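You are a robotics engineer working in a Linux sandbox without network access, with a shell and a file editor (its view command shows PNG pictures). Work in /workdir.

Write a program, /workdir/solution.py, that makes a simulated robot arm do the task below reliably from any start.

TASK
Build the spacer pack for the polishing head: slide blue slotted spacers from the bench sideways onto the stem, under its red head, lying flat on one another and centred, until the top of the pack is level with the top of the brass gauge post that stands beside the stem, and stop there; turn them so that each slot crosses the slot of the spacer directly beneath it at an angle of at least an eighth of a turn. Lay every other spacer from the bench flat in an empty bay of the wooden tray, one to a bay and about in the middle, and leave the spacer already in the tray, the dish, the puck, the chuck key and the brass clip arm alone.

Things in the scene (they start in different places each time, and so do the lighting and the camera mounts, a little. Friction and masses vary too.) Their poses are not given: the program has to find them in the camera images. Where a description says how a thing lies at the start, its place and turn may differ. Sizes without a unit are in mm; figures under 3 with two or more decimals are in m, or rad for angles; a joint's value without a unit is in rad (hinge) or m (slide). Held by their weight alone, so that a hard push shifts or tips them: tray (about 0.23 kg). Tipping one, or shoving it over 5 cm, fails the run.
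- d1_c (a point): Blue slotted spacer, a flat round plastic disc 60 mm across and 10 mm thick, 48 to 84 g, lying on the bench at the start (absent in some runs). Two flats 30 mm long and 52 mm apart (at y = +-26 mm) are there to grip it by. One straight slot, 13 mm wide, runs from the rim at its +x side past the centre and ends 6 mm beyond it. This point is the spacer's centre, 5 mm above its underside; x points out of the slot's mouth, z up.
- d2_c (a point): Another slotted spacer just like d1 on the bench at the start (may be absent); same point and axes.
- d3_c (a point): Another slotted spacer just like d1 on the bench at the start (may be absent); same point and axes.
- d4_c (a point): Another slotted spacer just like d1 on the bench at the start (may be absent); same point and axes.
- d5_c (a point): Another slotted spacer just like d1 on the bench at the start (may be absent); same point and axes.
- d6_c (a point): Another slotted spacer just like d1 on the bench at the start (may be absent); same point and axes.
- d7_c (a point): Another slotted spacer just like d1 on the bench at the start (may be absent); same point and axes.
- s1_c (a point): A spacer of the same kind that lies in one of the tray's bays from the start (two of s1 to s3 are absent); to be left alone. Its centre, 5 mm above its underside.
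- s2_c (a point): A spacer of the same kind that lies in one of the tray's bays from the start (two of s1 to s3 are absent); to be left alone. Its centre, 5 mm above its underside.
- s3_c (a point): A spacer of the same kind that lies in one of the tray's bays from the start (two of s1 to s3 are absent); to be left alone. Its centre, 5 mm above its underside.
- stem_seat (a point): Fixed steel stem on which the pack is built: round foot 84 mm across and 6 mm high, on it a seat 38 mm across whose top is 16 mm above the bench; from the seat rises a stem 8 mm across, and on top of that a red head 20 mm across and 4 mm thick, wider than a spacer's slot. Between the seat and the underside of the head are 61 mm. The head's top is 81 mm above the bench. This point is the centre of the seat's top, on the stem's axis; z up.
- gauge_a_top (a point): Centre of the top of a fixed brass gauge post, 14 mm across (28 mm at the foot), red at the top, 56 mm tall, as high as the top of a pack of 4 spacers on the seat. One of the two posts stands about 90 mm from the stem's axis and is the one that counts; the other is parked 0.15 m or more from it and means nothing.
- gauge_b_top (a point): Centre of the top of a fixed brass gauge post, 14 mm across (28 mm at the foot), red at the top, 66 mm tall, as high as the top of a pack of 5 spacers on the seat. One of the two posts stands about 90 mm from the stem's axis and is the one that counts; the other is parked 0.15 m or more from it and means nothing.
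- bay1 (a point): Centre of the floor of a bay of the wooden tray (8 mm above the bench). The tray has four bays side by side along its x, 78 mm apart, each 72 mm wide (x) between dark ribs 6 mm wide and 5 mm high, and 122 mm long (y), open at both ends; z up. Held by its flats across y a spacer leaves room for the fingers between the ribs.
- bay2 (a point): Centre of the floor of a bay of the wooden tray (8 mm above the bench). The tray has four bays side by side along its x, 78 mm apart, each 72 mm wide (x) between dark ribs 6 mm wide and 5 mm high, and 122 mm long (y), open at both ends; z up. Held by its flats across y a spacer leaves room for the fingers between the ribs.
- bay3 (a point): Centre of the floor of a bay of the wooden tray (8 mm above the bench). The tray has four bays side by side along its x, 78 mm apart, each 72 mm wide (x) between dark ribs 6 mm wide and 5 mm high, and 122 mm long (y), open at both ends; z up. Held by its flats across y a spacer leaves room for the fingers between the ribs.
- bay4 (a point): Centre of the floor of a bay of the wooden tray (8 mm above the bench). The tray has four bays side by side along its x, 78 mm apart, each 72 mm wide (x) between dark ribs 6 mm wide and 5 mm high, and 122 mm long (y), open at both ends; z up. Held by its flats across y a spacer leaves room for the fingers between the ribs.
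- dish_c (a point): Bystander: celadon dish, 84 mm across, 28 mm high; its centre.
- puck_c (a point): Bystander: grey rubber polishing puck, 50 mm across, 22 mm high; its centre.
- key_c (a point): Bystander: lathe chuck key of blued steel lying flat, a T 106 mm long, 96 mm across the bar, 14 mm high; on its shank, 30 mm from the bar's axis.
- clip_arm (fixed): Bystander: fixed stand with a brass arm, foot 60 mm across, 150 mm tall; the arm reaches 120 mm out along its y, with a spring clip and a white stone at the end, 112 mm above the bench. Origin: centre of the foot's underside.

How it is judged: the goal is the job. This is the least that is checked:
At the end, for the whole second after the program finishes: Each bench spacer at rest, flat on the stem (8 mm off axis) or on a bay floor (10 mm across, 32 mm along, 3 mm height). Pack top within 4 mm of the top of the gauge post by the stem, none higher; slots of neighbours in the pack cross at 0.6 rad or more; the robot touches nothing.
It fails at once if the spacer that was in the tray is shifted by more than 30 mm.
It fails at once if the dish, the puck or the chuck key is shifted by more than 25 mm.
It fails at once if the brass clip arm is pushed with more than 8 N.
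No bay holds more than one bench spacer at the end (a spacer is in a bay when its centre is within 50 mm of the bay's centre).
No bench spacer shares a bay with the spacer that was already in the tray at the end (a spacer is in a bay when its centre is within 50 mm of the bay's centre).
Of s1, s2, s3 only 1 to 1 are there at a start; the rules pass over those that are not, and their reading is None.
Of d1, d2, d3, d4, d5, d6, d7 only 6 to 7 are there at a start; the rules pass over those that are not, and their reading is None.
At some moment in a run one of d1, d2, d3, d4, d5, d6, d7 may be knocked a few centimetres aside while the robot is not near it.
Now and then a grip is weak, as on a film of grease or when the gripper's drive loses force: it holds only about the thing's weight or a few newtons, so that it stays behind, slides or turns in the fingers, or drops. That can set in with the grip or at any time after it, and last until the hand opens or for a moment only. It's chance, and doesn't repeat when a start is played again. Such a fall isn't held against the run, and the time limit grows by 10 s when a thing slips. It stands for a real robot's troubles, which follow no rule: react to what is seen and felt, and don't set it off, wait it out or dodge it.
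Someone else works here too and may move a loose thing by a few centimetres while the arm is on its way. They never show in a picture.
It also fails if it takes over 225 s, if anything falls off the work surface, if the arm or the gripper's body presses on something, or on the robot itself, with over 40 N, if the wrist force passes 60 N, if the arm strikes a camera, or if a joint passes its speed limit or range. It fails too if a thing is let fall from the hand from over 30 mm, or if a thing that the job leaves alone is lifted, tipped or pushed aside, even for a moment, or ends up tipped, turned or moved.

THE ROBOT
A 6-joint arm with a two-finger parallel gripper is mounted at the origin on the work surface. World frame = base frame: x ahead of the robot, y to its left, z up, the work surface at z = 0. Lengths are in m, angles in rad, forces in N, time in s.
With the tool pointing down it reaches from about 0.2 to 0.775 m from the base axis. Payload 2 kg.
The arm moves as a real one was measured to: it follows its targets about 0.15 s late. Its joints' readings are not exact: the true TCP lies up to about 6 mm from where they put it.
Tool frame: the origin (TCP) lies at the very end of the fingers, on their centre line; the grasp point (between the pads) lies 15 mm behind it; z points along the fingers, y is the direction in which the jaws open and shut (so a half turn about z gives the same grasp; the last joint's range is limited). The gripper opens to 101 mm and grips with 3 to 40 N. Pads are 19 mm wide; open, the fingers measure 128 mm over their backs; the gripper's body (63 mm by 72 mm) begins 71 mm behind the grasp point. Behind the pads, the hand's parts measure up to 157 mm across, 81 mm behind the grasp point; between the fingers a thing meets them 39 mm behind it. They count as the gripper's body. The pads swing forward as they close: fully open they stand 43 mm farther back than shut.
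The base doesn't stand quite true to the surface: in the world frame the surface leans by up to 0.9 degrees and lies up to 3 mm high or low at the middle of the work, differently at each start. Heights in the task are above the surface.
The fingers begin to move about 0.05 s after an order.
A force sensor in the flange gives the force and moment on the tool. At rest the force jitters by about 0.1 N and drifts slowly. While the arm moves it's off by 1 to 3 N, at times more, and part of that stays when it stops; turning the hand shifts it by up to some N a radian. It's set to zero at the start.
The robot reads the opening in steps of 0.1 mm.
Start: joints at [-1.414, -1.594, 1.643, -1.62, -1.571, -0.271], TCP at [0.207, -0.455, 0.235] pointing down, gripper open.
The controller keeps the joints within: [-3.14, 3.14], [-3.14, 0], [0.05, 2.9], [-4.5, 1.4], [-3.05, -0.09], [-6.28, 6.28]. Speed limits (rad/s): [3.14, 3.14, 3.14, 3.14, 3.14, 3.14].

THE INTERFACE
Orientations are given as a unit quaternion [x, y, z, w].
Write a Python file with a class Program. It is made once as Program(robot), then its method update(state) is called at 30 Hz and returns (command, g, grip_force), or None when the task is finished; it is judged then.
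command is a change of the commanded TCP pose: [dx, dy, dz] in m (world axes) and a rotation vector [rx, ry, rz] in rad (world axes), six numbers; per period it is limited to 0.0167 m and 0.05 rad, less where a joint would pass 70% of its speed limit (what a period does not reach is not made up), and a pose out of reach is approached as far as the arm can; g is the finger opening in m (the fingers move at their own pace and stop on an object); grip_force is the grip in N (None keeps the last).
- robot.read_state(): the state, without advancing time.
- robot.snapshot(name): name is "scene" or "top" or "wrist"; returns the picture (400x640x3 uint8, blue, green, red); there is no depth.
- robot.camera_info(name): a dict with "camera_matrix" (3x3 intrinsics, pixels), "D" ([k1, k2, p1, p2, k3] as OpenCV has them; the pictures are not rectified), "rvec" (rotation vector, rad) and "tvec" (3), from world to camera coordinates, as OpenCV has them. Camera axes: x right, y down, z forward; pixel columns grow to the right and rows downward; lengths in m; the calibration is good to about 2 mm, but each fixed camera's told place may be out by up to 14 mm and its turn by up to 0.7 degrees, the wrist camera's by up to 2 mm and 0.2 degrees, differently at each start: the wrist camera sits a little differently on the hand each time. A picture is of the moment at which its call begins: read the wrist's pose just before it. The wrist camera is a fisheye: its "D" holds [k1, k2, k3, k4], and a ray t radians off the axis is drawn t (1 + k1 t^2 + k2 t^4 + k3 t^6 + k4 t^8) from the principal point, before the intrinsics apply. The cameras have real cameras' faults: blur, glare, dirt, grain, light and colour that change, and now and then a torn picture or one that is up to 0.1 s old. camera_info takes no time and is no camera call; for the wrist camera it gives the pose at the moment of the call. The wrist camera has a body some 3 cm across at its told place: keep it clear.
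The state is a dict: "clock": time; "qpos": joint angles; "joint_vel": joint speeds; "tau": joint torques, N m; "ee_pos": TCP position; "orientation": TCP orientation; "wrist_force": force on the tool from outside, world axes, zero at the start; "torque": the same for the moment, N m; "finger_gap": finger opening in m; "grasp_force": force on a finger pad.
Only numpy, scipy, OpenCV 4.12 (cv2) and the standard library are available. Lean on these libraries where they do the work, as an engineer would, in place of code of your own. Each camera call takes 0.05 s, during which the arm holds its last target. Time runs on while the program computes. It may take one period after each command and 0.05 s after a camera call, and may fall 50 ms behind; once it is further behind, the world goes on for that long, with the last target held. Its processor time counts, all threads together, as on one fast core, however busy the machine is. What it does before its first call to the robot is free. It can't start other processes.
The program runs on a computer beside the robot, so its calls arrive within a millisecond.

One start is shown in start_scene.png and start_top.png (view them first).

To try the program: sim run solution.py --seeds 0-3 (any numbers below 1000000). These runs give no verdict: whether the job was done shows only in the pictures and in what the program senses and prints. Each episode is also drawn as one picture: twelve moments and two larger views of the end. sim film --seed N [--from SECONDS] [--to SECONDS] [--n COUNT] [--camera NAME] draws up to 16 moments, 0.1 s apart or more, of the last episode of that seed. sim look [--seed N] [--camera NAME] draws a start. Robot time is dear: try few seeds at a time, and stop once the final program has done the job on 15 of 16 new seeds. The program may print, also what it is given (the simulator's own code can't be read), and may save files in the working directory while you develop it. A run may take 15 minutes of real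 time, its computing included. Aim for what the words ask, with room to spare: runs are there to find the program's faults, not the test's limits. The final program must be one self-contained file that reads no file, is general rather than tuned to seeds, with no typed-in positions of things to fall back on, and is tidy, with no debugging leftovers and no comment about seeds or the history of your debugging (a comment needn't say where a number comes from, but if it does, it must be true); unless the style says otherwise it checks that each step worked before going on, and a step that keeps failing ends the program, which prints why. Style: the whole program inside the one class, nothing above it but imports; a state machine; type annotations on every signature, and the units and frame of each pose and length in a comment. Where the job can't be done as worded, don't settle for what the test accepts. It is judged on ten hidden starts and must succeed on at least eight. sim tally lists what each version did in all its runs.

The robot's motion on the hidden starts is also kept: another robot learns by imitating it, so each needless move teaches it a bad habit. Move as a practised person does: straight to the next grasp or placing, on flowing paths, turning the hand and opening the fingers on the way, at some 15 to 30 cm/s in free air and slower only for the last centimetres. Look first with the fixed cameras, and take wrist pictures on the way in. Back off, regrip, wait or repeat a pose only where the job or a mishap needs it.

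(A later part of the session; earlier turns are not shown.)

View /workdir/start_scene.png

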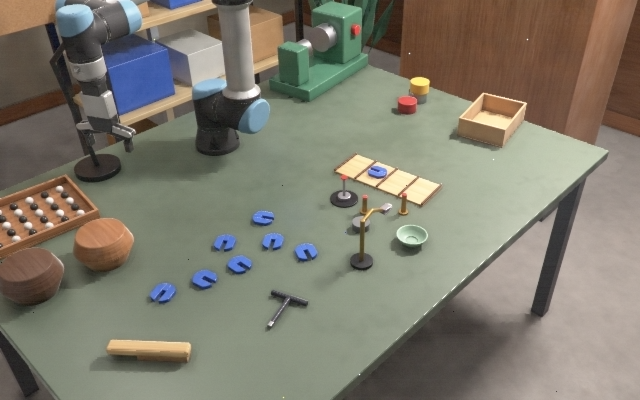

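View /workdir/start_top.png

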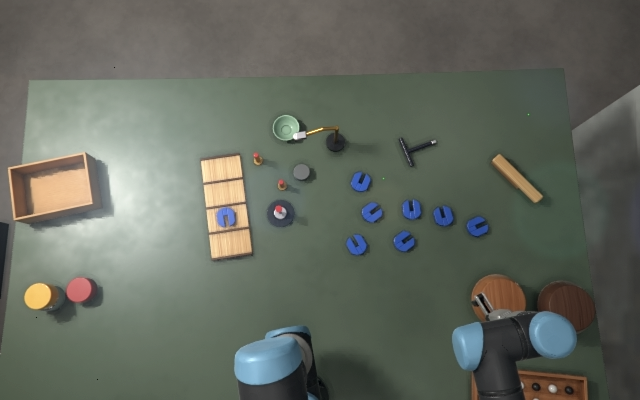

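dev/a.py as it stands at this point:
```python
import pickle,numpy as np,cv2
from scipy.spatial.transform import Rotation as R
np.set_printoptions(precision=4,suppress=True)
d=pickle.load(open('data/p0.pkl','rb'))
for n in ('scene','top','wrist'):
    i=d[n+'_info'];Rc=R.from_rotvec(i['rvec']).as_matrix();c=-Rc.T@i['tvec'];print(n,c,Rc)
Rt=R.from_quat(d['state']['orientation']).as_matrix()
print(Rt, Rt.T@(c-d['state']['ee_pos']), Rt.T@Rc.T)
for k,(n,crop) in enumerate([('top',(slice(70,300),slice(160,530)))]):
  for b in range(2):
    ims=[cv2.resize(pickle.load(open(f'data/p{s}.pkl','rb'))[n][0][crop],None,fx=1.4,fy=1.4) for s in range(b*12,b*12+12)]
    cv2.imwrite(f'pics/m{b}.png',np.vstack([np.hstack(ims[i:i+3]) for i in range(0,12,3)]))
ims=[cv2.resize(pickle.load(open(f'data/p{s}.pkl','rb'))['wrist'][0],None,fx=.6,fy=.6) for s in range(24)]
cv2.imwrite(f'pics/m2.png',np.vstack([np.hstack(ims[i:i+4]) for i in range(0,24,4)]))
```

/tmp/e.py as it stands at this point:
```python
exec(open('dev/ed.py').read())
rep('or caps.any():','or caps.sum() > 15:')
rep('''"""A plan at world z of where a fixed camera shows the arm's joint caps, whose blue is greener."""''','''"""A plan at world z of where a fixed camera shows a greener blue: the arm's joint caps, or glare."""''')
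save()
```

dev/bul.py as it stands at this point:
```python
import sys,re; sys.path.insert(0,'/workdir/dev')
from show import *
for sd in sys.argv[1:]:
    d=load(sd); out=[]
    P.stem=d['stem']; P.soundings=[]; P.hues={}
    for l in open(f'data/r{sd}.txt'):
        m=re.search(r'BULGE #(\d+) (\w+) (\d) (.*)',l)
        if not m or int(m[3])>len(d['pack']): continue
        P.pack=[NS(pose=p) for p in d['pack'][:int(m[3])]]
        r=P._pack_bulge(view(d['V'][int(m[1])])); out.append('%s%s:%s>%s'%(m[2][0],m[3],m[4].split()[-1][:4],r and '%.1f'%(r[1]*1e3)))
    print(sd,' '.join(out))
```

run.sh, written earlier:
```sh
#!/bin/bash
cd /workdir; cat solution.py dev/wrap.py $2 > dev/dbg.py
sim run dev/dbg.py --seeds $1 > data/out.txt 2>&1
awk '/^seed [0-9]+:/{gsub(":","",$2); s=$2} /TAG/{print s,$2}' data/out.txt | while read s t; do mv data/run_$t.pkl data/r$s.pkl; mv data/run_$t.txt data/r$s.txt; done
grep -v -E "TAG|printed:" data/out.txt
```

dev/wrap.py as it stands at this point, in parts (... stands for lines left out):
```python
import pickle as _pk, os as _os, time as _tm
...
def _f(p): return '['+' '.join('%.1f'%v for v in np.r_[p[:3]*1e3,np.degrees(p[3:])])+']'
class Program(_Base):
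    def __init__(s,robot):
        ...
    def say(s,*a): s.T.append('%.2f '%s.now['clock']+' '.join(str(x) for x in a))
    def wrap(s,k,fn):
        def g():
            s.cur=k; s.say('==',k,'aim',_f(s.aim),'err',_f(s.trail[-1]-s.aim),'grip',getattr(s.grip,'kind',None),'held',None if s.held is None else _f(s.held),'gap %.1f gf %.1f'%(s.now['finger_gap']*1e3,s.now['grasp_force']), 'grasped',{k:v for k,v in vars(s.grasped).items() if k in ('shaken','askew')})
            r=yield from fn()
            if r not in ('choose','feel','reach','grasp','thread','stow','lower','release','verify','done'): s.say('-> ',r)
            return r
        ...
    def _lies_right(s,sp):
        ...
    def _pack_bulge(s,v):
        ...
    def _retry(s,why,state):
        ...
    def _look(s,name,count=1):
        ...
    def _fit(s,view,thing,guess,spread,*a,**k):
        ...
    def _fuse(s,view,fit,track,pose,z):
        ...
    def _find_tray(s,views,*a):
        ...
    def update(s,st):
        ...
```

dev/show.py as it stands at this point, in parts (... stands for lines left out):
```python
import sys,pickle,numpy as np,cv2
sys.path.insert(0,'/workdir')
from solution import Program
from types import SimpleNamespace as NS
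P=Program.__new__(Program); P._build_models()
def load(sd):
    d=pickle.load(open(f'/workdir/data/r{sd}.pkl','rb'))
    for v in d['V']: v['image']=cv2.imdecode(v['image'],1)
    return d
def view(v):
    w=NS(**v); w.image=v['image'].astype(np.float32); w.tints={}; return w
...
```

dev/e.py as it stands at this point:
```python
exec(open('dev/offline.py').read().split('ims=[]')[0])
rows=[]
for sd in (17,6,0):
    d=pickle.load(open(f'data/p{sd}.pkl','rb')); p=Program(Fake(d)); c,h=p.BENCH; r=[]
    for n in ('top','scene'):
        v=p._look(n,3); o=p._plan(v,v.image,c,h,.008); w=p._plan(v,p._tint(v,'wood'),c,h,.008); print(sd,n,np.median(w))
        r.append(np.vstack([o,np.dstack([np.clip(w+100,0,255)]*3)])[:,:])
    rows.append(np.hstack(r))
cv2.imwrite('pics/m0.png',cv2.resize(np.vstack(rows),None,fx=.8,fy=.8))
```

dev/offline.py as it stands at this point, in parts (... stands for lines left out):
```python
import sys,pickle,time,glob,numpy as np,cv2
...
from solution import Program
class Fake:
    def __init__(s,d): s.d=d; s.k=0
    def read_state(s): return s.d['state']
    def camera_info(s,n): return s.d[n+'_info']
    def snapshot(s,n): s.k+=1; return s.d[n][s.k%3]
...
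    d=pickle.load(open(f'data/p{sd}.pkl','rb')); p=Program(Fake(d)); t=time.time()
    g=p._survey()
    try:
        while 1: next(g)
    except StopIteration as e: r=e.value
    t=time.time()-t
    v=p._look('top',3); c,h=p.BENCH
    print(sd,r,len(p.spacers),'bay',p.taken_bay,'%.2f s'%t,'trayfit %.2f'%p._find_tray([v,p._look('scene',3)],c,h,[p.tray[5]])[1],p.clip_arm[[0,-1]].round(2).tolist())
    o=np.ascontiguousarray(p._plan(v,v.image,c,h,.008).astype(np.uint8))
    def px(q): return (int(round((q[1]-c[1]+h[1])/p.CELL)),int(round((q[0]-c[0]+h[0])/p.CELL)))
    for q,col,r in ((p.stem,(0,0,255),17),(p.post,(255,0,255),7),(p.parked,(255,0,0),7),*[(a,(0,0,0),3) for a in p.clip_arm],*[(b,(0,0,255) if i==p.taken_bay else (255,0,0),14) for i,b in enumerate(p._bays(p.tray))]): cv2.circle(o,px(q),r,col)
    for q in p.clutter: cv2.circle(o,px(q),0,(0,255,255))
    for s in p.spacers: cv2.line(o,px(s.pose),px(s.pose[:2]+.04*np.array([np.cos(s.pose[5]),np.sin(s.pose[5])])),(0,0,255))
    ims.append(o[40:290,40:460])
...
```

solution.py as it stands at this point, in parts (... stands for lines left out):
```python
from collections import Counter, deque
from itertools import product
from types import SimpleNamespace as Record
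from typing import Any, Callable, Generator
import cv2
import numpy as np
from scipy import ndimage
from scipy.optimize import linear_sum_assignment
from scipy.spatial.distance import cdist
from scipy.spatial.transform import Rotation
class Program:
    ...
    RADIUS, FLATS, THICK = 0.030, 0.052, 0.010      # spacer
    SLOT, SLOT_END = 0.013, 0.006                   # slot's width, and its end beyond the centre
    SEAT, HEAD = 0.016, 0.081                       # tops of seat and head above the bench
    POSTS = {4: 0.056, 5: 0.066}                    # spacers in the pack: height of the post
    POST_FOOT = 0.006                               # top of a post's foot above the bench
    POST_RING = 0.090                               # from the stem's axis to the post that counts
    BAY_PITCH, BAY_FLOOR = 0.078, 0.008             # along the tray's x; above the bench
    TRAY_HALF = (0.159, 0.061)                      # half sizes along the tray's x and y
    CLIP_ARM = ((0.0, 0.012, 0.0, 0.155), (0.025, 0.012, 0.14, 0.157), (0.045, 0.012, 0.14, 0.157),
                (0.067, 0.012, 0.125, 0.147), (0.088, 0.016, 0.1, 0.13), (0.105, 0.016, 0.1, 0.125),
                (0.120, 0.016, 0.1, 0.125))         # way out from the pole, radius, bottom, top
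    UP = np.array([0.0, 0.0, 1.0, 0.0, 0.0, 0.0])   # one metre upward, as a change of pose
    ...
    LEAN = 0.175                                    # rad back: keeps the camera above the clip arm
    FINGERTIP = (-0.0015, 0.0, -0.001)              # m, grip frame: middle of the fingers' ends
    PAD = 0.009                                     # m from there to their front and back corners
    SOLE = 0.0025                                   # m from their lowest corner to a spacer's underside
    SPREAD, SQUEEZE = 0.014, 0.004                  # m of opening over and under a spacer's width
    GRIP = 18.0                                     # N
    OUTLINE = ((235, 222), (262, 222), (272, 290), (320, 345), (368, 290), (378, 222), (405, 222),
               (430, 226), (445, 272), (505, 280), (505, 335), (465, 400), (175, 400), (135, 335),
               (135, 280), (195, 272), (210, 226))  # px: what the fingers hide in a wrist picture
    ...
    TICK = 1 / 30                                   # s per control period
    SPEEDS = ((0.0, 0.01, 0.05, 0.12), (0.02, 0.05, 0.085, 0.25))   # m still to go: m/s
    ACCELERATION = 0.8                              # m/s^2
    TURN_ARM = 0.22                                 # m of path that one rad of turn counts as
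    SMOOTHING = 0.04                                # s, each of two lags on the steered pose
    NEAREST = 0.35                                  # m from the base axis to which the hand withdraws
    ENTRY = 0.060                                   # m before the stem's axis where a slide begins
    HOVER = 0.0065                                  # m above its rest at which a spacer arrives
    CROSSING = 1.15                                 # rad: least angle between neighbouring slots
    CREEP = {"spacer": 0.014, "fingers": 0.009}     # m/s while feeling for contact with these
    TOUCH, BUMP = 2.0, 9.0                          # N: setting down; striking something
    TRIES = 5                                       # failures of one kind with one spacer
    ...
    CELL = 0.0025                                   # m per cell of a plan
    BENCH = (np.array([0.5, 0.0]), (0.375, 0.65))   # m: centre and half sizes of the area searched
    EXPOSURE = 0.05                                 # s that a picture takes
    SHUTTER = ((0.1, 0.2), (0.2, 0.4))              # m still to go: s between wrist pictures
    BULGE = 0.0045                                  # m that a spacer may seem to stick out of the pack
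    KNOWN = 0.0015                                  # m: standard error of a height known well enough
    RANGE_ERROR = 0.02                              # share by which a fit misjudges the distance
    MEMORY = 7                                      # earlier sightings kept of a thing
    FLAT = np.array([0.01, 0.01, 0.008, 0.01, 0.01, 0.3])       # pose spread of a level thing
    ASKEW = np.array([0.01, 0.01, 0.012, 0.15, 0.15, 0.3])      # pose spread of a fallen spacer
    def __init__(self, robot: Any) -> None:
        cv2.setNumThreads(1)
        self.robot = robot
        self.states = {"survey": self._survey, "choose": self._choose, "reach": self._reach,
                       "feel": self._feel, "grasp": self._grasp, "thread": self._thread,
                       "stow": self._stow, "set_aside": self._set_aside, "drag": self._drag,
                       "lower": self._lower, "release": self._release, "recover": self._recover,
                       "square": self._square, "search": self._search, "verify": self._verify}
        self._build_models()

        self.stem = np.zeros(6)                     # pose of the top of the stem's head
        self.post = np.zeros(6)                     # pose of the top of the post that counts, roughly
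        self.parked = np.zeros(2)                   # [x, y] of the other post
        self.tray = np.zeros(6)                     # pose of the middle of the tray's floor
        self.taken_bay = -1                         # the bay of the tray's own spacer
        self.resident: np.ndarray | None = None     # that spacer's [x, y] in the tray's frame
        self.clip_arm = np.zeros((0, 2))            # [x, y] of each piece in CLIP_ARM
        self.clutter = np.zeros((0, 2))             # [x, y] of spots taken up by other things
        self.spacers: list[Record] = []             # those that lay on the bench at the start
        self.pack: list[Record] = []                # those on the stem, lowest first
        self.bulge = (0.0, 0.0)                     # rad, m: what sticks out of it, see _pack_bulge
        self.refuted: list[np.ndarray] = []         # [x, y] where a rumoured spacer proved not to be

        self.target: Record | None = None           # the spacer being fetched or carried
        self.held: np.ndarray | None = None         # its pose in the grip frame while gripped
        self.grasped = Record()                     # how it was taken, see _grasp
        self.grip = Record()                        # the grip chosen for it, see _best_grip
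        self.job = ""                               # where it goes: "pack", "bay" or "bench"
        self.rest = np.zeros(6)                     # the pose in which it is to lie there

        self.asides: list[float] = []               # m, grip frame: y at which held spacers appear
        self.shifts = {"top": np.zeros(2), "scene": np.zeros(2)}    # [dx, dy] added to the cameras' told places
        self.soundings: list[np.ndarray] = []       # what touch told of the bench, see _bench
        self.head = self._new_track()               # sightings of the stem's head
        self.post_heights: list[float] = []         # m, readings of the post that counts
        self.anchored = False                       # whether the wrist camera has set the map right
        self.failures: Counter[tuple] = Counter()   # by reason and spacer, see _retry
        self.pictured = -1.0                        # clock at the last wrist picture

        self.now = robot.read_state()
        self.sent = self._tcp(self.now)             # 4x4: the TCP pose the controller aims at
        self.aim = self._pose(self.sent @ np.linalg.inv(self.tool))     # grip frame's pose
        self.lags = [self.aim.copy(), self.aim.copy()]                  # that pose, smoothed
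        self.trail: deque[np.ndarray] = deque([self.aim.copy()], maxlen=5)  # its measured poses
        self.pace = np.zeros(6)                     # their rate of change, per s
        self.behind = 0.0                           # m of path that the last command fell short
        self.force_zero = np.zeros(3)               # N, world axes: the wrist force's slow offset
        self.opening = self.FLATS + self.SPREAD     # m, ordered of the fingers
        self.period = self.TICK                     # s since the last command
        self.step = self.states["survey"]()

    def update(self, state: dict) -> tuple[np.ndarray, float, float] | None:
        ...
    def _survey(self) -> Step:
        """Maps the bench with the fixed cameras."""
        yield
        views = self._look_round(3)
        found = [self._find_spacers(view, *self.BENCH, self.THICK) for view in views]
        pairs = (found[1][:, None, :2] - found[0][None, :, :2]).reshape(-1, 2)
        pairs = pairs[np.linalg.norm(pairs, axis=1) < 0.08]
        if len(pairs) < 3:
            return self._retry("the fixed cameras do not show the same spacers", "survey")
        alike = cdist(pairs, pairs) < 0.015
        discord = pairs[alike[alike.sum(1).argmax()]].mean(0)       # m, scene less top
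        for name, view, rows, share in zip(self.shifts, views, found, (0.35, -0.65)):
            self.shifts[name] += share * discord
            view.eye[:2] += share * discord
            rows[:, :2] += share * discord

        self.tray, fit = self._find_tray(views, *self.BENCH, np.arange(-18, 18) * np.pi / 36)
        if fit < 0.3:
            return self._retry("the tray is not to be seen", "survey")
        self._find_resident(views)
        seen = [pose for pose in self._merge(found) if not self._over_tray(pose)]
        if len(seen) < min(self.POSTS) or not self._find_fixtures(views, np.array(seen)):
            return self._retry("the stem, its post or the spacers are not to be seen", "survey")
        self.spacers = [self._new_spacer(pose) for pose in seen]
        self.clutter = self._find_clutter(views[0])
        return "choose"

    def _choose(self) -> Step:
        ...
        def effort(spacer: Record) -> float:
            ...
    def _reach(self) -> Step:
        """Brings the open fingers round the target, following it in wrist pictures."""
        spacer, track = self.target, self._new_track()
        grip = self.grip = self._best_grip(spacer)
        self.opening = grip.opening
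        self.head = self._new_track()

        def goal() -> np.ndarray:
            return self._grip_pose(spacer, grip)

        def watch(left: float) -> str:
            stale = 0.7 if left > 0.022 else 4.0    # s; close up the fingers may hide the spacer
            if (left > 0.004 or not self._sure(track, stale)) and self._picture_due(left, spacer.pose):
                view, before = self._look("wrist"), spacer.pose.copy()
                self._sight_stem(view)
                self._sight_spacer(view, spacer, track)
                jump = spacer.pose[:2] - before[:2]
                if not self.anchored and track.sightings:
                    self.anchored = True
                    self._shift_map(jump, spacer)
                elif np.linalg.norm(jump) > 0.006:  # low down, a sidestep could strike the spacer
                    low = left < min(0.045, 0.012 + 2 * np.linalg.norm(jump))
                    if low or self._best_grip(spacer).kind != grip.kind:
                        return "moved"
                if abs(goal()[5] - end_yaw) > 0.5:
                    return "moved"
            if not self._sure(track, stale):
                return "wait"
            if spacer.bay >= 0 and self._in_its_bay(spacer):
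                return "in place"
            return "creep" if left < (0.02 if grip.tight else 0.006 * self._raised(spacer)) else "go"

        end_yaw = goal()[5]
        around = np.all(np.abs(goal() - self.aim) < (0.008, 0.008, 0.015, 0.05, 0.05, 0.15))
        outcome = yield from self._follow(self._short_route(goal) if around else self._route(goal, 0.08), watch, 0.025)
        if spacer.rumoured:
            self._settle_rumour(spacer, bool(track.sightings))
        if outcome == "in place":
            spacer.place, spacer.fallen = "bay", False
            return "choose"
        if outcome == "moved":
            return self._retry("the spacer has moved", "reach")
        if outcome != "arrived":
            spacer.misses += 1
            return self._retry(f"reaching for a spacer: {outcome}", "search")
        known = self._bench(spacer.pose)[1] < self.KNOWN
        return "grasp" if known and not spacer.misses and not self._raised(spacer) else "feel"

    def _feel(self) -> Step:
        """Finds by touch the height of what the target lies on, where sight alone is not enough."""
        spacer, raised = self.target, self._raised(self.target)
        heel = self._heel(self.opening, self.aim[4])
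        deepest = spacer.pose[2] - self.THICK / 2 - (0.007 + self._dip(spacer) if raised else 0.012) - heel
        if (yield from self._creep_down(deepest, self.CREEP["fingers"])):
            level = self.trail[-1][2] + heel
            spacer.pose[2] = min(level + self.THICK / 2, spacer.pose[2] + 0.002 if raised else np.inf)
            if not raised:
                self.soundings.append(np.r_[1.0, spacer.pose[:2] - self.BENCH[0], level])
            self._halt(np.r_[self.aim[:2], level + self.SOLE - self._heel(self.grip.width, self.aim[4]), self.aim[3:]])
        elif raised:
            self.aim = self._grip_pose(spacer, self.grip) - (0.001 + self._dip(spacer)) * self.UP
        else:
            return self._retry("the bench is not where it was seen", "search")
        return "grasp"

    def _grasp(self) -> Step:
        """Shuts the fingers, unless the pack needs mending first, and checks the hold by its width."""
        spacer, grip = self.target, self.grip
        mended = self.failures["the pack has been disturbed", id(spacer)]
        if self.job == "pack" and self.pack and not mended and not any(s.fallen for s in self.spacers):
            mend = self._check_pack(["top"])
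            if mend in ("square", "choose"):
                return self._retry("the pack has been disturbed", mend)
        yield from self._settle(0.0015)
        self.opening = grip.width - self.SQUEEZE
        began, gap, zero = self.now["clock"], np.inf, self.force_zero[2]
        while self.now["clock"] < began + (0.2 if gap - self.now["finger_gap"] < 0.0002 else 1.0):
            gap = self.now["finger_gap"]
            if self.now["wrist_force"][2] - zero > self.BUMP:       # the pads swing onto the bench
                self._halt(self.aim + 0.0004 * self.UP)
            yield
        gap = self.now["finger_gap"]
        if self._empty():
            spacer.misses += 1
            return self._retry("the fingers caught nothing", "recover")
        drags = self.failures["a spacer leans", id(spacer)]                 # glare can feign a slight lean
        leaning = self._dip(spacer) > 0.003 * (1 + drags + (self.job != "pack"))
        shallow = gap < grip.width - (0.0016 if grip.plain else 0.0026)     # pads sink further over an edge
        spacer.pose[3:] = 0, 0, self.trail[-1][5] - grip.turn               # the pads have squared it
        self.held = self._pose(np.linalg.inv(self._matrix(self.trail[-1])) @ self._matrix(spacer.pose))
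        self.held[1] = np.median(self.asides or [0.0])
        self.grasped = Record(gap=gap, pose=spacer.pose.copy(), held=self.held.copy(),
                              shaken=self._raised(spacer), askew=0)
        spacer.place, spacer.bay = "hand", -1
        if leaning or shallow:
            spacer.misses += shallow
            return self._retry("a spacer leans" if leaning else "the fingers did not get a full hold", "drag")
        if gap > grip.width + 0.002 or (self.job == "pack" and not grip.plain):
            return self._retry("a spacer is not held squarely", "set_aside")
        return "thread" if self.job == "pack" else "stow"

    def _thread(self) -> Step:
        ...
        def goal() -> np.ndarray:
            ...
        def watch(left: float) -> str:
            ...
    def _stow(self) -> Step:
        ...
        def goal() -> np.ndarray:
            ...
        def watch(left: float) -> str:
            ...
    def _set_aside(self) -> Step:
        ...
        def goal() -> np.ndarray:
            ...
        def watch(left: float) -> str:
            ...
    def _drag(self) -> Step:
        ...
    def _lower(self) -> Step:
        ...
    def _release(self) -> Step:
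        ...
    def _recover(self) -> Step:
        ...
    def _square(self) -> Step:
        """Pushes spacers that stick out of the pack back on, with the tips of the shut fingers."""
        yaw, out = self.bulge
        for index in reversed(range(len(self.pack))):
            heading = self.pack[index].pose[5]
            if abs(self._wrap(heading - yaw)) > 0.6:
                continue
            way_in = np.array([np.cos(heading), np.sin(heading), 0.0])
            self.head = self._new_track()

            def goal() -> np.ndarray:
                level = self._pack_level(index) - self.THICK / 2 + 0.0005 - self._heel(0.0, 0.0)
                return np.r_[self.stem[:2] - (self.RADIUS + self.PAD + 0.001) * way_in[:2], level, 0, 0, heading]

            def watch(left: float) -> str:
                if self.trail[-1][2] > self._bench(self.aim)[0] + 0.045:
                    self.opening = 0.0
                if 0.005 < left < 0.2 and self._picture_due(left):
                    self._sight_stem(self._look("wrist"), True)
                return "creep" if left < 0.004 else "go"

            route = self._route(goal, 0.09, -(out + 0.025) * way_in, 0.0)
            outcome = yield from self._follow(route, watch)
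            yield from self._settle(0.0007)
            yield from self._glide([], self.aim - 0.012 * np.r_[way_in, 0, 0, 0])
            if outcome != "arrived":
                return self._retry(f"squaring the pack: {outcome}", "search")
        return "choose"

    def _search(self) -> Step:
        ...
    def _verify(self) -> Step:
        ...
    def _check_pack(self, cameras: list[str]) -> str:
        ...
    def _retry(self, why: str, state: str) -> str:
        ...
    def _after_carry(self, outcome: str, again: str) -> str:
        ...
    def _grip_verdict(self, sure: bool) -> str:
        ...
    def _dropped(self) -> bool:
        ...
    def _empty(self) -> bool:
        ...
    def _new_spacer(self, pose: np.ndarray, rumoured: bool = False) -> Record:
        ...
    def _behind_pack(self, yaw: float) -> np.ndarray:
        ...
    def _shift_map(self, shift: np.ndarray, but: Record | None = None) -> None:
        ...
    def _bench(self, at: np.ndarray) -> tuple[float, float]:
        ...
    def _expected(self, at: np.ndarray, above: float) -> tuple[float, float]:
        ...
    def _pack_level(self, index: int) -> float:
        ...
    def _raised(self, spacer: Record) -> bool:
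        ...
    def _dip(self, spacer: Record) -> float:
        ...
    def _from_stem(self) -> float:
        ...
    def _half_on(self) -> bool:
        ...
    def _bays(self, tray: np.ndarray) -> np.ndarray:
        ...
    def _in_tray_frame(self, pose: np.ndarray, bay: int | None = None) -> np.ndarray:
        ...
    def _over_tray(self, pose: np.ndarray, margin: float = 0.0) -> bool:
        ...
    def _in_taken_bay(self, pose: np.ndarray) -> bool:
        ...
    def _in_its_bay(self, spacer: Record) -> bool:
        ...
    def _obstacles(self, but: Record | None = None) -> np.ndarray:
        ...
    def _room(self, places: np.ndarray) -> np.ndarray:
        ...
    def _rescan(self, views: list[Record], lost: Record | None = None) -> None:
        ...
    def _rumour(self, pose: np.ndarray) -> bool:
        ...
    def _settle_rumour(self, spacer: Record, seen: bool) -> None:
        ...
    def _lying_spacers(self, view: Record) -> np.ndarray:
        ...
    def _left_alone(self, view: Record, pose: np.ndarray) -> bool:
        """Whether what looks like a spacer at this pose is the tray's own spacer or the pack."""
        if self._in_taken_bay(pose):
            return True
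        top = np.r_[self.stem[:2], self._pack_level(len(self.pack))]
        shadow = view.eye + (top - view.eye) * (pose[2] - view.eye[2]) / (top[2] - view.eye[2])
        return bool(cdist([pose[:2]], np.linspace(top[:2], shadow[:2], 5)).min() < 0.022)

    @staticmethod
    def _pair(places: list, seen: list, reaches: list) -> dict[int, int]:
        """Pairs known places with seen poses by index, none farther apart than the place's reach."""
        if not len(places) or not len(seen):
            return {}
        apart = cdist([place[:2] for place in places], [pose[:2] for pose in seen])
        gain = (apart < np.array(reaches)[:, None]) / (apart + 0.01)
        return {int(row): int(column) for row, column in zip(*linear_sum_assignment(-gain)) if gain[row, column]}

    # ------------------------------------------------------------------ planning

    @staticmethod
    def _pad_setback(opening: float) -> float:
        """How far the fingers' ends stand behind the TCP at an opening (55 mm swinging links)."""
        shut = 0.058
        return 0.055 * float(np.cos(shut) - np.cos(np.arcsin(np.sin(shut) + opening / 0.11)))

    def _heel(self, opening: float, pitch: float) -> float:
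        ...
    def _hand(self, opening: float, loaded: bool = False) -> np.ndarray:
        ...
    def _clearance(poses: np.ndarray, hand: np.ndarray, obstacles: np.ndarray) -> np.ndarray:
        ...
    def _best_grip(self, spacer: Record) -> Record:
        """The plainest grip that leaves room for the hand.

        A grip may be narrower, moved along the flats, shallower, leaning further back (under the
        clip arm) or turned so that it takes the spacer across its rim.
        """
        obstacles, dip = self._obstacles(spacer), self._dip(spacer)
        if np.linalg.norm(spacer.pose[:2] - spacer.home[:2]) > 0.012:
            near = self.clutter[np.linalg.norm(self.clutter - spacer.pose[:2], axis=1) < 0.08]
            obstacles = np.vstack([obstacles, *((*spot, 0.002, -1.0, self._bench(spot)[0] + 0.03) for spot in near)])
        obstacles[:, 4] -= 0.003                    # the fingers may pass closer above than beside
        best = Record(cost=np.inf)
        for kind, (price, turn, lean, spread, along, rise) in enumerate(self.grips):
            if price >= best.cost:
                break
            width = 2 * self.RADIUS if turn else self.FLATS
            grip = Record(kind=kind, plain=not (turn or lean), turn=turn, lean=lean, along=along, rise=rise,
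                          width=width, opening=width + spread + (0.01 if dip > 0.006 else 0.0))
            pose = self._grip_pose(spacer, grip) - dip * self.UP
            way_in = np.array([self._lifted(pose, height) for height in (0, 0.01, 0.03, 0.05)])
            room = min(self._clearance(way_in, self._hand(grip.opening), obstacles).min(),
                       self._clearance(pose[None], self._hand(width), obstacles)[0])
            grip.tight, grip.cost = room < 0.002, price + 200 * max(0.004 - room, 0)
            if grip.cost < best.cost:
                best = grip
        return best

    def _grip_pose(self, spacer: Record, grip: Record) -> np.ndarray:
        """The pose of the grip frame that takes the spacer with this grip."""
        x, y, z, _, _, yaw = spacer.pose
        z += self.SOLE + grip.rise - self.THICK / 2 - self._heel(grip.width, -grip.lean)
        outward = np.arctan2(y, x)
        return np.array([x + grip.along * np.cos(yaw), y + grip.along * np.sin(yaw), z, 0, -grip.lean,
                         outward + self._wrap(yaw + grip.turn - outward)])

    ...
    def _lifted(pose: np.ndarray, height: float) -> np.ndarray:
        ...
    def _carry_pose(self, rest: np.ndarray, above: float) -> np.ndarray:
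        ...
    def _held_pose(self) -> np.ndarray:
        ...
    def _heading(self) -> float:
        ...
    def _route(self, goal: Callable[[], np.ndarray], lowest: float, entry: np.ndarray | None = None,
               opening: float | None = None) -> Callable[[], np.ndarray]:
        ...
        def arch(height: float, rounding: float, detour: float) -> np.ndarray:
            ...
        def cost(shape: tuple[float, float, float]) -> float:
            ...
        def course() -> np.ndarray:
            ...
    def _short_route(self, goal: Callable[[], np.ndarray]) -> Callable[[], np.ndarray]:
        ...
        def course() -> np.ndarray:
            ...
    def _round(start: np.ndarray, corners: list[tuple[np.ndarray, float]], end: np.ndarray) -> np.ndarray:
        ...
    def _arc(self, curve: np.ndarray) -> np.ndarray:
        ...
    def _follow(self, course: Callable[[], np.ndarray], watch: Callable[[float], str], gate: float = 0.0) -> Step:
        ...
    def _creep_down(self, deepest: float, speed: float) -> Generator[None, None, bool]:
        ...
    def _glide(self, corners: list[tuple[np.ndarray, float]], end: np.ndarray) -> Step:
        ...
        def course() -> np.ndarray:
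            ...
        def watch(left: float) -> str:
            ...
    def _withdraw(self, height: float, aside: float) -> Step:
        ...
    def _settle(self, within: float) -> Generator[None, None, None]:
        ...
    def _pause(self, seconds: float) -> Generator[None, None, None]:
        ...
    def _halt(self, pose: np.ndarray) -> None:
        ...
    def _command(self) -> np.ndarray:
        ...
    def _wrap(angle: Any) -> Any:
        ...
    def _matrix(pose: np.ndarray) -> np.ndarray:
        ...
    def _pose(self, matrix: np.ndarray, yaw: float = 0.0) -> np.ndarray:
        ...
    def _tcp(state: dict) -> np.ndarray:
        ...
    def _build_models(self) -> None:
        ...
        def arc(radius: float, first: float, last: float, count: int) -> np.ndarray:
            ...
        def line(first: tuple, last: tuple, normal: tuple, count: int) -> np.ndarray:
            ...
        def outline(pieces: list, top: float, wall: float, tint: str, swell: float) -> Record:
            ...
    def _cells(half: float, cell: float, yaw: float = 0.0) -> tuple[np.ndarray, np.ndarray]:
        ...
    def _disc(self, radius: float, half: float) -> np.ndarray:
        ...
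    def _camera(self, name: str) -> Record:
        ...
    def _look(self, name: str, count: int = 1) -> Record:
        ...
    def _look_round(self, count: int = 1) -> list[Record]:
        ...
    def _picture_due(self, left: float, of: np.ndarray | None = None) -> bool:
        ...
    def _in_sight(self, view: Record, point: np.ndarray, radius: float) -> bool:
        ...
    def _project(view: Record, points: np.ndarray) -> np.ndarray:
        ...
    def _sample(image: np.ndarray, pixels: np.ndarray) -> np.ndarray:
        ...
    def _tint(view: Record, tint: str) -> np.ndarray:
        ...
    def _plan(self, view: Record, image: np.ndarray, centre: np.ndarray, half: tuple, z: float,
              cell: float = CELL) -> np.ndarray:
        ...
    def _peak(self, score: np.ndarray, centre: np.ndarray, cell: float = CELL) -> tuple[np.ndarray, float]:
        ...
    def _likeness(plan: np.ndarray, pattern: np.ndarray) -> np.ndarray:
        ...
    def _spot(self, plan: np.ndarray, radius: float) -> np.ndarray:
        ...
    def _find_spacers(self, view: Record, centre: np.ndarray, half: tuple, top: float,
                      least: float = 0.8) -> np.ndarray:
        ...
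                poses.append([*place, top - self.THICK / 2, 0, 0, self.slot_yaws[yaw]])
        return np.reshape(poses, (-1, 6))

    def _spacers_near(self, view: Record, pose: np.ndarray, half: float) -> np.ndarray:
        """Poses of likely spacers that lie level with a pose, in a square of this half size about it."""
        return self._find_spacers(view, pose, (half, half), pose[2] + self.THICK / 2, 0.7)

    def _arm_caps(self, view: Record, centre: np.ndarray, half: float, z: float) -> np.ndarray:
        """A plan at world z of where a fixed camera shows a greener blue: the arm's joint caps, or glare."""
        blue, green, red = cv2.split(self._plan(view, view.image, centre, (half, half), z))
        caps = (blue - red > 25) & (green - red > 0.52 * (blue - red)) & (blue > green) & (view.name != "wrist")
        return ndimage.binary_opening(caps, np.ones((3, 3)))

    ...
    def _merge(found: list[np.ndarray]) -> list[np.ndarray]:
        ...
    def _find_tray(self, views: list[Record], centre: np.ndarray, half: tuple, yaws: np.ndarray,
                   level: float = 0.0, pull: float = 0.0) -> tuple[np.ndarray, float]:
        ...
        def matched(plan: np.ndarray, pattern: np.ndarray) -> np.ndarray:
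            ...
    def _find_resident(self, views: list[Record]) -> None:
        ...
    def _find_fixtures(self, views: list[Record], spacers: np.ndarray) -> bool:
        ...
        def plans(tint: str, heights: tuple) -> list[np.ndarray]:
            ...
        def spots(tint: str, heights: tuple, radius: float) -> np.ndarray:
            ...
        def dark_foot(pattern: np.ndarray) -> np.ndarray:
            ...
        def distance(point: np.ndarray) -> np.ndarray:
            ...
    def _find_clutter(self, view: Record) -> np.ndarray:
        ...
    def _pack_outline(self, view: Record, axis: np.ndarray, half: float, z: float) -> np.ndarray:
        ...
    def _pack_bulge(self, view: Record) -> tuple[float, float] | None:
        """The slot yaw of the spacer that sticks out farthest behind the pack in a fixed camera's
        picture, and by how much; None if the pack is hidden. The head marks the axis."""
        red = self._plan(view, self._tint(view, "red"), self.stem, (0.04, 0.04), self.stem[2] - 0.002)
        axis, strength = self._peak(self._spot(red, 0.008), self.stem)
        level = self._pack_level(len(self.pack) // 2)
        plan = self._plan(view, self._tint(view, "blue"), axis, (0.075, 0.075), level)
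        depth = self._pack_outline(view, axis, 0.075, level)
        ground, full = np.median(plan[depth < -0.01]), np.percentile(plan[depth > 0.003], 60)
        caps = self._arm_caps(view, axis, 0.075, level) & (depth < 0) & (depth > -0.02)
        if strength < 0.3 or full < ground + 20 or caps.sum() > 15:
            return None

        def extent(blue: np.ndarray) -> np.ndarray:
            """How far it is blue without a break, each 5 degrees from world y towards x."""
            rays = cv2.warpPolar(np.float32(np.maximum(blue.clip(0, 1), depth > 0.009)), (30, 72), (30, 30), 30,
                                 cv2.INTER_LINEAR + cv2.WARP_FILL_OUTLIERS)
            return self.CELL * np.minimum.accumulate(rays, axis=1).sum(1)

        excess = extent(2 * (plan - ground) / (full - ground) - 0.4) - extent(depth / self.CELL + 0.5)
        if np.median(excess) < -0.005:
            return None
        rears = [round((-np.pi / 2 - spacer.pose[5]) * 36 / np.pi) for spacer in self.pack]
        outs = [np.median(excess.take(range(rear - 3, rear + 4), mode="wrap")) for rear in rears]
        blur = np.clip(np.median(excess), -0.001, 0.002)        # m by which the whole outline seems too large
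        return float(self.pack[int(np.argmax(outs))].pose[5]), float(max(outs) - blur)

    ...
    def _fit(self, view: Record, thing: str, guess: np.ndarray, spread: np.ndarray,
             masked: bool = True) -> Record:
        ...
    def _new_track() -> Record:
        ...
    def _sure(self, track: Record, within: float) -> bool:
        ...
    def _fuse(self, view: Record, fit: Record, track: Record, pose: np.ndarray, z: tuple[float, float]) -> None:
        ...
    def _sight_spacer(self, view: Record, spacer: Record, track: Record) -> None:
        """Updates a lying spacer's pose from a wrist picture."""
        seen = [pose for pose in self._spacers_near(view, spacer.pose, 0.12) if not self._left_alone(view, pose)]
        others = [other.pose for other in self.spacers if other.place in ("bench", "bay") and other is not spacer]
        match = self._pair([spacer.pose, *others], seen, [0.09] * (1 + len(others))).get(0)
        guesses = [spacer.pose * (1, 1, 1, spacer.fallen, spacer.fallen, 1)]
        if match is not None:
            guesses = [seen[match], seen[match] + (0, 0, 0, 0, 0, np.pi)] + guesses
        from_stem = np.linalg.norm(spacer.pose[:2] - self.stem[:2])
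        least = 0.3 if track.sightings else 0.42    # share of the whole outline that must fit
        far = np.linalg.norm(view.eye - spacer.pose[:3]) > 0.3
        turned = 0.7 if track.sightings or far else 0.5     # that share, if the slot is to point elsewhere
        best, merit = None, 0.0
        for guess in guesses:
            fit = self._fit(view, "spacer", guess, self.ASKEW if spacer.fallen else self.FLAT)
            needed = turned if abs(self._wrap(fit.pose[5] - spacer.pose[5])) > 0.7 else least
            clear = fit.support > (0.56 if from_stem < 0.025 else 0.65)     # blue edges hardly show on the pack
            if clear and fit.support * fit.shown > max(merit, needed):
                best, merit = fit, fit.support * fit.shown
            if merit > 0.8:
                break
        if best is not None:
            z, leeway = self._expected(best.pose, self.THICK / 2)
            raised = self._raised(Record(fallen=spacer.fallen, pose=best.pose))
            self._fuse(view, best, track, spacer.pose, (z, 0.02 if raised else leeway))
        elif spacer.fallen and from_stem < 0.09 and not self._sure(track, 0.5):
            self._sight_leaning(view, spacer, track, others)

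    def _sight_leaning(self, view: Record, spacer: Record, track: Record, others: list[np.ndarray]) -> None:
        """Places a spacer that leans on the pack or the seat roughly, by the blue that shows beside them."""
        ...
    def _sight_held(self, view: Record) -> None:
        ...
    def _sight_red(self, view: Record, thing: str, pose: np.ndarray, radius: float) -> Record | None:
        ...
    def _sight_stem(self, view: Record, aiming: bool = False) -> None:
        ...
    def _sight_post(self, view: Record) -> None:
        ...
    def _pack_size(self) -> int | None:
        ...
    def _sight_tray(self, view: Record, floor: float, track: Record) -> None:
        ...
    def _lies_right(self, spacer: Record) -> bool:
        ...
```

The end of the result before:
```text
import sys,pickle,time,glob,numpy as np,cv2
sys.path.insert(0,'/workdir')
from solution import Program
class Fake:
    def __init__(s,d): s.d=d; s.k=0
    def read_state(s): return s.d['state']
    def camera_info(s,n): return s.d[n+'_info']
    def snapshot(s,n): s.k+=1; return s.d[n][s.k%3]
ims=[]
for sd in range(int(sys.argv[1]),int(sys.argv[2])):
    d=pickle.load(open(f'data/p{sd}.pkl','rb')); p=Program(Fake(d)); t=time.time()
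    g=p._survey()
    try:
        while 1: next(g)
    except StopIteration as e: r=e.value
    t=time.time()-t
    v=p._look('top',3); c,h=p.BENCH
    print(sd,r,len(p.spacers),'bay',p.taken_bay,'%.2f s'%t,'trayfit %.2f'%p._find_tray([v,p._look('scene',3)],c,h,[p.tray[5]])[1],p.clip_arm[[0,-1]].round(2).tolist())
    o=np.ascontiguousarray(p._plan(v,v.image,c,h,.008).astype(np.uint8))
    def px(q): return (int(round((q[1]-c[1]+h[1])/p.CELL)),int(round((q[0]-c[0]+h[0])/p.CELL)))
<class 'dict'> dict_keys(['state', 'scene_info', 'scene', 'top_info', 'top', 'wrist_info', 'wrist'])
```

```bash
cd /workdir && cat > /tmp/e.py <<'EOF'
exec(open('dev/ed.py').read())
# caps: judged against the spacers' own hue in that camera
between('''    def _arm_caps(''','''    @staticmethod
    def _merge(''','''    def _hue(self, view: Record, centre: np.ndarray, half: float, z: float) -> np.ndarray:
        """A plan at world z of green's lead over red as a share of blue's; NaN where blue does not lead."""
        blue, green, red = cv2.split(self._plan(view, view.image, centre, (half, half), z))
        return (green - red) / np.where(blue - red > 25, blue - red, np.nan)

    def _arm_caps(self, view: Record, centre: np.ndarray, half: float, z: float) -> np.ndarray:
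        """A plan at world z of where a fixed camera shows a greener blue than the spacers': joint caps, or glare."""
        hue = self._hue(view, centre, half, z)
        return ndimage.binary_opening((hue > self.hues.get(view.name, np.inf)) & (hue < 1.1), np.ones((3, 3)))

''')
rep('''        self.spacers = [self._new_spacer(pose) for pose in seen]
''','''        self.spacers = [self._new_spacer(pose) for pose in seen]
        for view in views:
            hues = np.nan_to_num([self._hue(view, pose, 0.02, self.THICK) for pose in seen])
            self.hues[view.name] = max(float(np.median(hues)) + 0.15, 0.52)
''')
rep('''        self.soundings: list''','''        self.hues: dict[str, float] = {}            # by fixed camera: the limit of the spacers' hue
        self.soundings: list''')
rep('''        if np.median(excess) < -0.005:
''','''        if np.percentile(excess, 20) < -0.005:      # the arm covers part of it
''')
# neighbours
rep('''        others = [other.pose for other in self.spacers if other.place in ("bench", "bay") and other is not spacer]
        match = self._pair([spacer.pose, *others], seen, [0.09] * (1 + len(others))).get(0)
''','''        others = [other.pose for other in self.spacers if other.place in ("bench", "bay") and other is not spacer]
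        pairs = self._pair([spacer.pose, *others], seen, [0.09] * (1 + len(others)))
        match = pairs.pop(0, None)
''')
rep('''            self._fuse(view, best, track, spacer.pose, (z, 0.02 if raised else leeway))
''','''            self._fuse(view, best, track, spacer.pose, (z, 0.02 if raised else leeway))
            for index, found in pairs.items() if match is not None and self._sure(track, 0.1) else ():
                beside = seen[found][:2] - seen[match][:2]
                if np.linalg.norm(beside) < 0.1 and not self._over_tray(seen[found]):
                    others[index - 1][:2] = spacer.pose[:2] + beside
''')
rep('''"""Updates a lying spacer's pose from a wrist picture."""''','''"""Updates a lying spacer's pose, and the places of its close neighbours, from a wrist picture."""''')
between('''                elif np.linalg.norm(jump) > 0.006:''','''            if not self._sure(track, stale):''','''                elif np.linalg.norm(jump) > 0.006 and left < min(0.045, 0.012 + 2 * np.linalg.norm(jump)):
                    return "moved"                  # this low, a sidestep could strike the spacer
                if abs(goal()[5] - end_yaw) > 0.5:
                    return "moved"
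                if self._grip_room(spacer, grip, self._grip_obstacles(spacer)) < min(grip.room, 0.004) - 0.004:
                    return "crowded"
''')
rep('''        if outcome != "arrived":
            spacer.misses += 1
''','''        if outcome == "crowded":
            return self._retry("something has come too close to the spacer", "choose")
        if outcome != "arrived":
            spacer.misses += 1
''')
rep('(0.02 if grip.tight else','(0.02 if grip.room < 0.002 else')
between('''        obstacles, dip = self._obstacles(spacer), self._dip(spacer)''','''    def _grip_pose(''','''        obstacles, best = self._grip_obstacles(spacer), Record(cost=np.inf)
        for price, turn, lean, spread, along, rise in self.grips:
            if price >= best.cost:
                break
            width = 2 * self.RADIUS if turn else self.FLATS
            grip = Record(plain=not (turn or lean), turn=turn, lean=lean, along=along, rise=rise, width=width,
                          opening=width + spread + (0.01 if self._dip(spacer) > 0.006 else 0.0))
            grip.room = self._grip_room(spacer, grip, obstacles)
            grip.cost = price + 200 * max(0.004 - grip.room, 0)
            if grip.cost < best.cost:
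                best = grip
        return best

    def _grip_obstacles(self, spacer: Record) -> np.ndarray:
        """The obstacles to gripping a spacer; one that has left its home may lie by other things too."""
        obstacles = self._obstacles(spacer)
        if np.linalg.norm(spacer.pose[:2] - spacer.home[:2]) > 0.012:
            near = self.clutter[np.linalg.norm(self.clutter - spacer.pose[:2], axis=1) < 0.08]
            top = self._bench(spacer.pose)[0] + 0.03
            obstacles = np.vstack([obstacles, *((*spot, 0.002, -1.0, top) for spot in near)])
        obstacles[:, 4] -= 0.003                    # the fingers may pass closer above than beside
        return obstacles

    def _grip_room(self, spacer: Record, grip: Record, obstacles: np.ndarray) -> float:
        """The least gap between hand and obstacles while the hand comes down on a spacer and shuts."""
        pose = self._grip_pose(spacer, grip) - self._dip(spacer) * self.UP
        way_in = np.array([self._lifted(pose, height) for height in (0, 0.01, 0.03, 0.05)])
        return float(min(self._clearance(way_in, self._hand(grip.opening), obstacles).min(),
                         self._clearance(pose[None], self._hand(grip.width), obstacles)[0]))

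''')
# a felt height counts only if the grip that follows is good
rep('''            if not raised:
                self.soundings.append(np.r_[1.0, spacer.pose[:2] - self.BENCH[0], level])
''','''            self.grip.sounding = None if raised else np.r_[1.0, spacer.pose[:2] - self.BENCH[0], level]
''')
rep('''width=width,
                          opening=width + spread + (0.01 if self._dip(spacer) > 0.006 else 0.0))''','''width=width,
                          opening=width + spread + (0.01 if self._dip(spacer) > 0.006 else 0.0), sounding=None)''')
rep('''        if gap > grip.width + 0.002 or''','''        if grip.sounding is not None:               # a full hold shows that it was the bench that was felt
            self.soundings.append(grip.sounding)
        if gap > grip.width + 0.002 or''')
save()
s=open('dev/wrap.py').read().replace("getattr(s.grip,'kind',None)","[round(getattr(s.grip,k,0),3) for k in ('turn','lean','along','rise','room')]"); open('dev/wrap.py','w').write(s)
s=open('dev/bul.py').read().replace("P.hues={}","P.hues={'top':.52,'scene':.52}"); open('dev/bul.py','w').write(s)
s=open('dev/show.py').read().replace("P._build_models()","P._build_models(); P.hues={}"); open('dev/show.py','w').write(s)
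s=open('dev/offline.py').read().replace("p.clip_arm[[0,-1]].round(2).tolist())","p.hues,p.resident is not None)"); open('dev/offline.py','w').write(s)
EOF
python3 /tmp/e.py; awk 'length>120{print FNR": "$0}' solution.py; grep -n "kind\|tight" solution.py; python3 dev/offline.py 0 24 | cut -c1-150; python3 dev/bul.py 1008 1007 1002 0 3 4 5 110 113 137 200 201 202 203 204 205 206 207
```

```text
70:    TRIES = 5                                       # failures of one kind with one spacer
0 choose 7 bay 2 0.77 s trayfit 1.23 {'top': 0.5641539931297302, 'scene': 0.52} True
1 choose 6 bay 0 0.80 s trayfit 1.83 {'top': 0.52, 'scene': 0.52} True
2 choose 6 bay 0 0.86 s trayfit 1.12 {'top': 0.52, 'scene': 0.52} True
3 choose 6 bay 1 0.81 s trayfit 1.44 {'top': 0.52, 'scene': 0.52} True
4 choose 7 bay 1 0.75 s trayfit 1.56 {'top': 0.52, 'scene': 0.52} True
5 choose 6 bay 1 0.75 s trayfit 1.43 {'top': 0.52, 'scene': 0.52} True
6 choose 7 bay 0 0.78 s trayfit 1.38 {'top': 0.52, 'scene': 0.52} True
7 choose 6 bay 0 0.76 s trayfit 1.67 {'top': 0.52, 'scene': 0.52} True
8 choose 6 bay 2 0.87 s trayfit 1.45 {'top': 0.52, 'scene': 0.52} True
9 choose 6 bay 1 0.80 s trayfit 1.34 {'top': 0.6681983709335327, 'scene': 0.52} True
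10 choose 6 bay 1 0.87 s trayfit 1.44 {'top': 0.5425284743309021, 'scene': 0.52} True
11 choose 7 bay 2 0.80 s trayfit 0.82 {'top': 0.9579161643981934, 'scene': 0.52} False
12 choose 7 bay 1 0.87 s trayfit 1.55 {'top': 0.52, 'scene': 0.52} True
13 choose 6 bay 0 0.88 s trayfit 1.72 {'top': 0.52, 'scene': 0.52} True
14 choose 6 bay 0 0.85 s trayfit 2.07 {'top': 0.52, 'scene': 0.52} True
15 choose 6 bay 0 0.79 s trayfit 1.48 {'top': 0.52, 'scene': 0.52} True
16 choose 6 bay 2 0.79 s trayfit 1.72 {'top': 0.52, 'scene': 0.52} True
17 choose 7 bay 2 0.74 s trayfit 0.89 {'top': 0.52, 'scene': 0.52} True
18 choose 6 bay 2 0.73 s trayfit 1.29 {'top': 0.6976520657539368, 'scene': 0.52} True
19 choose 7 bay 0 0.79 s trayfit 1.72 {'top': 0.52, 'scene': 0.52} True
20 choose 7 bay 2 0.87 s trayfit 1.25 {'top': 0.5463859379291535, 'scene': 0.52} True
21 choose 6 bay 0 0.85 s trayfit 1.82 {'top': 0.52, 'scene': 0.52} True
22 choose 6 bay 1 0.78 s trayfit 1.23 {'top': 0.52, 'scene': 0.52} True
23 choose 7 bay 0 0.73 s trayfit 1.70 {'top': 0.52, 'scene': 0.52} True
1008 t1:6.9>None t1:4.8>None
1007 t1:-0.4>-0.3 t2:None>None t3:None>None t4:None>None s4:2.2>2.6
1002 t1:3.1>None t2:-0.7>-0.6 t3:-1.7>-1.7 t3:-1.4>-1.5 t3:-1.7>-1.7 t4:-2.0>-1.9 t5:-2.2>-2.1
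0 t1:None>None t2:36.7>None t2:36.2>None t2:37.1>None t2:36.3>None t2:1.0>1.2 t3:2.0>2.1 t4:1.4>1.5 t5:2.3>2.4
3 t1:0.4>0.6 t2:None>None t3:13.5>13.2 t3:13.0>12.9 t3:-1.0>-0.9 t4:1.4>1.3
4 t1:2.8>3.1 t2:1.5>1.4 t3:1.0>0.8 t4:0.7>0.7
5 t1:0.1>None t2:1.4>None t3:0.6>None t4:1.4>None
110 t1:-0.1>None t2:0.5>0.6 t3:-0.2>-0.2 t4:-0.2>-0.2 t5:1.1>1.1
113 t1:-0.4>-0.3 t2:0.4>0.5 t3:-0.3>-0.2 t4:-0.5>-0.7 t5:-1.0>-0.8
137 t1:None>None t2:-0.1>-0.0 t3:0.7>0.6 t4:-0.4>-0.4 t5:0.9>1.1
200 t1:1.6>None t2:0.3>0.3 t3:-0.9>-0.9 t4:-0.7>-0.7 t5:-1.1>-1.2
201 t1:2.1>2.2 t2:0.6>0.3 t3:1.1>1.1 t4:1.3>1.3
202 t1:-7.4>None t2:1.7>1.9 t3:0.2>0.1 t4:0.9>0.7 t5:1.2>1.3
203 t1:-6.0>None t2:0.4>None t3:1.4>1.2 t4:0.8>0.8 t5:-0.4>-0.3
204 t1:1.3>1.1 t2:0.1>0.0 t3:0.5>0.5 t4:1.3>1.5
205 t1:1.0>1.1 t2:0.2>0.3 t3:-0.2>-0.2 t4:2.2>2.0 t4:1.3>1.3 t4:1.0>0.9 t4:0.4>0.1
206 t1:0.5>0.5 t2:2.2>None t3:-0.0>0.1 t4:0.2>0.3 t5:0.2>0.2
207 t1:-0.3>-0.6 t2:1.0>1.0 t3:1.0>1.0 t4:1.6>1.6
```

```bash
cd /workdir && cat > /tmp/e.py <<'EOF'
exec(open('dev/ed.py').read())
rep('''        caps = self._arm_caps(view, axis, 0.075, level) & (depth < 0) & (depth > -0.02)
''','''        caps = self._arm_caps(view, axis, 0.075, level) & (abs(depth + 0.01) < 0.01) & (plan > 0.8 * ground + 0.2 * full)
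''')
rep('''        caps = self._arm_caps(view, axis, 0.075, level) & (abs(depth + 0.01) < 0.01) & (plan > 0.8 * ground + 0.2 * full)
''','''        fringe = (depth < 0) & (depth > -0.02) & (plan > 0.8 * ground + 0.2 * full)     # blue just outside it
        caps = fringe & self._arm_caps(view, axis, 0.075, level)
''')
save()
EOF
python3 /tmp/e.py; python3 dev/bul.py 1008 1007 0 5 200 203 206; dev/run.sh 1009,208; grep -E "==|RETRY|LIES" data/r1009.txt | grep -v choose| cut -c1-150 | grep -E "grasp |RETRY|LIES"
```

```text
1008 t1:6.9>None t1:4.8>None
1007 t1:-0.4>-0.3 t2:None>None t3:None>None t4:None>None s4:2.2>2.6
0 t1:None>None t2:36.7>None t2:36.2>None t2:37.1>None t2:36.3>None t2:1.0>1.2 t3:2.0>2.1 t4:1.4>1.5 t5:2.3>2.4
5 t1:0.1>None t2:1.4>1.4 t3:0.6>0.6 t4:1.4>1.5
200 t1:1.6>None t2:0.3>0.3 t3:-0.9>-0.9 t4:-0.7>-0.7 t5:-1.1>-1.2
203 t1:-6.0>None t2:0.4>None t3:1.4>1.2 t4:0.8>0.8 t5:-0.4>-0.3
206 t1:0.5>0.5 t2:2.2>None t3:-0.0>0.1 t4:0.2>0.3 t5:0.2>0.2
seed 1009: ran (49.38 s, 0.6 s of it while the program computed)
  peaks (forces smoothed over 0.04 s; joint_speed as a share of its limit): {'wrist_N': 14.38, 'joint_speed': 0.42}; upsets: ['d1 was moved 32 mm at 1.5 s', 'd1 knocked at 6.4 s']
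    1.5 s: something has come too close to the spacer
    a spacer lies 0.060 m from where it was
    18.8 s: a spacer slipped out of the fingers
    done: 5 on the stem, 1 in the tray
    post [68.5 65.4 65.4 65.4 65.8 64.7 64.5 65.1 65.3 64.4 65.2 64.5 65.7 65.7] 5
    behind max 13.7 cpu max 133
    soundings [1. 0. 1. 0. 0. 0. 0.] res [-0.1 -0.1  0.1 -0.3  0.2 -0.4  0.1] pack yaw [ 11.  80.  11. -69.  -0.] off [0.  1.5 0.2 0.7 1.5]
seed 208: ran (57.92 s, 0.67 s of it while the program computed)
  peaks (forces smoothed over 0.04 s; joint_speed as a share of its limit): {'wrist_N': 16.99, 'joint_speed': 0.4}; upsets: ['d1 knocked at 30.5 s']
    one more spacer seems to lie on the bench
    the top spacer has come off the pack
    done: 4 on the stem, 2 in the tray
    post [56.4 56.  56.  57.4 55.8 57.  56.8 57.6 56.1 57.2 57.2 56.9 56.2 56.  57. ] 4
    behind max 15.0 cpu max 135
    soundings [1. 0. 0. 0. 0. 0. 0. 0.] res [ 0.  -0.3  0.   0.3 -0.2  0.3  0.3 -0.1] pack yaw [ 30.  96.  17. -75.] off [5.3 5.8 5.4 0.5]
seed 208 drawn, picture: /workdir/pics/film_78_208.png
seed 1009 drawn, picture: /workdir/pics/film_78_1009.png
2 run
5.12 == grasp aim [459.6 -172.4 4.8 0.0 -0.0 10.3] err [0.0 -0.0 -7.6 -0.0 -0.0 0.0] grip [0.0, 0.0, 0.0, 0.0, 0.02] held None gap 66.0 gf 1.6 grasped
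8.49 LIES True pack off 0.3 [524.7 -81.4 21.7 0.0 0.0 11.3]
11.64 == grasp aim [698.1 -40.9 8.2 0.0 -0.0 28.5] err [0.1 -0.0 -7.6 -0.0 -0.0 -0.0] grip [0.0, 0.0, 0.0, 0.0, 0.028] held None gap 66.0 gf 3.3 grasp
15.97 LIES True pack off 0.5 [523.8 -80.2 32.0 0.0 0.0 80.0]
18.07 == grasp aim [497.1 -262.5 4.7 0.0 -0.0 66.3] err [-0.0 -0.1 6.2 0.0 -0.0 0.0] grip [0.0, 0.0, 0.0, 0.0, 0.046] held None gap 66.0 gf 0.0 graspe
18.82 RETRY a spacer slipped out of the fingers recover
20.23 == grasp aim [493.4 -260.9 4.6 0.0 -0.0 64.7] err [-0.0 -0.0 5.3 0.0 -0.0 0.0] grip [0.0, 0.0, 0.0, 0.0, 0.05] held None gap 66.0 gf 0.0 grasped
23.88 LIES True pack off 0.2 [524.7 -81.1 42.2 0.0 0.0 11.3]
26.96 == grasp aim [444.9 -346.4 3.0 0.0 -0.0 -69.1] err [0.0 -0.0 5.7 -0.0 -0.0 -0.0] grip [0.0, 0.0, 0.0, 0.0, 0.025] held None gap 66.0 gf 0.0 gras
31.02 LIES True pack off 0.1 [524.8 -82.1 52.2 0.0 0.0 -68.9]
33.71 == grasp aim [341.4 -335.7 2.1 0.0 -0.0 -59.8] err [0.0 -0.0 6.5 -0.0 0.0 -0.1] grip [0.0, 0.0, 0.0, 0.0, 1.0] held None gap 66.0 gf 0.0 grasped
37.98 LIES True pack off 1.5 [526.3 -81.3 62.1 0.0 0.0 -0.3]
40.86 == grasp aim [515.1 -396.4 3.3 0.0 -0.0 48.8] err [-0.1 -0.0 5.7 0.0 -0.0 -0.1] grip [0.0, 0.0, 0.0, 0.0, 1.0] held None gap 66.0 gf 0.0 grasped
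46.08 LIES True bay off 0.0 [500.0 226.0 16.6 0.0 0.0 0.7]
```

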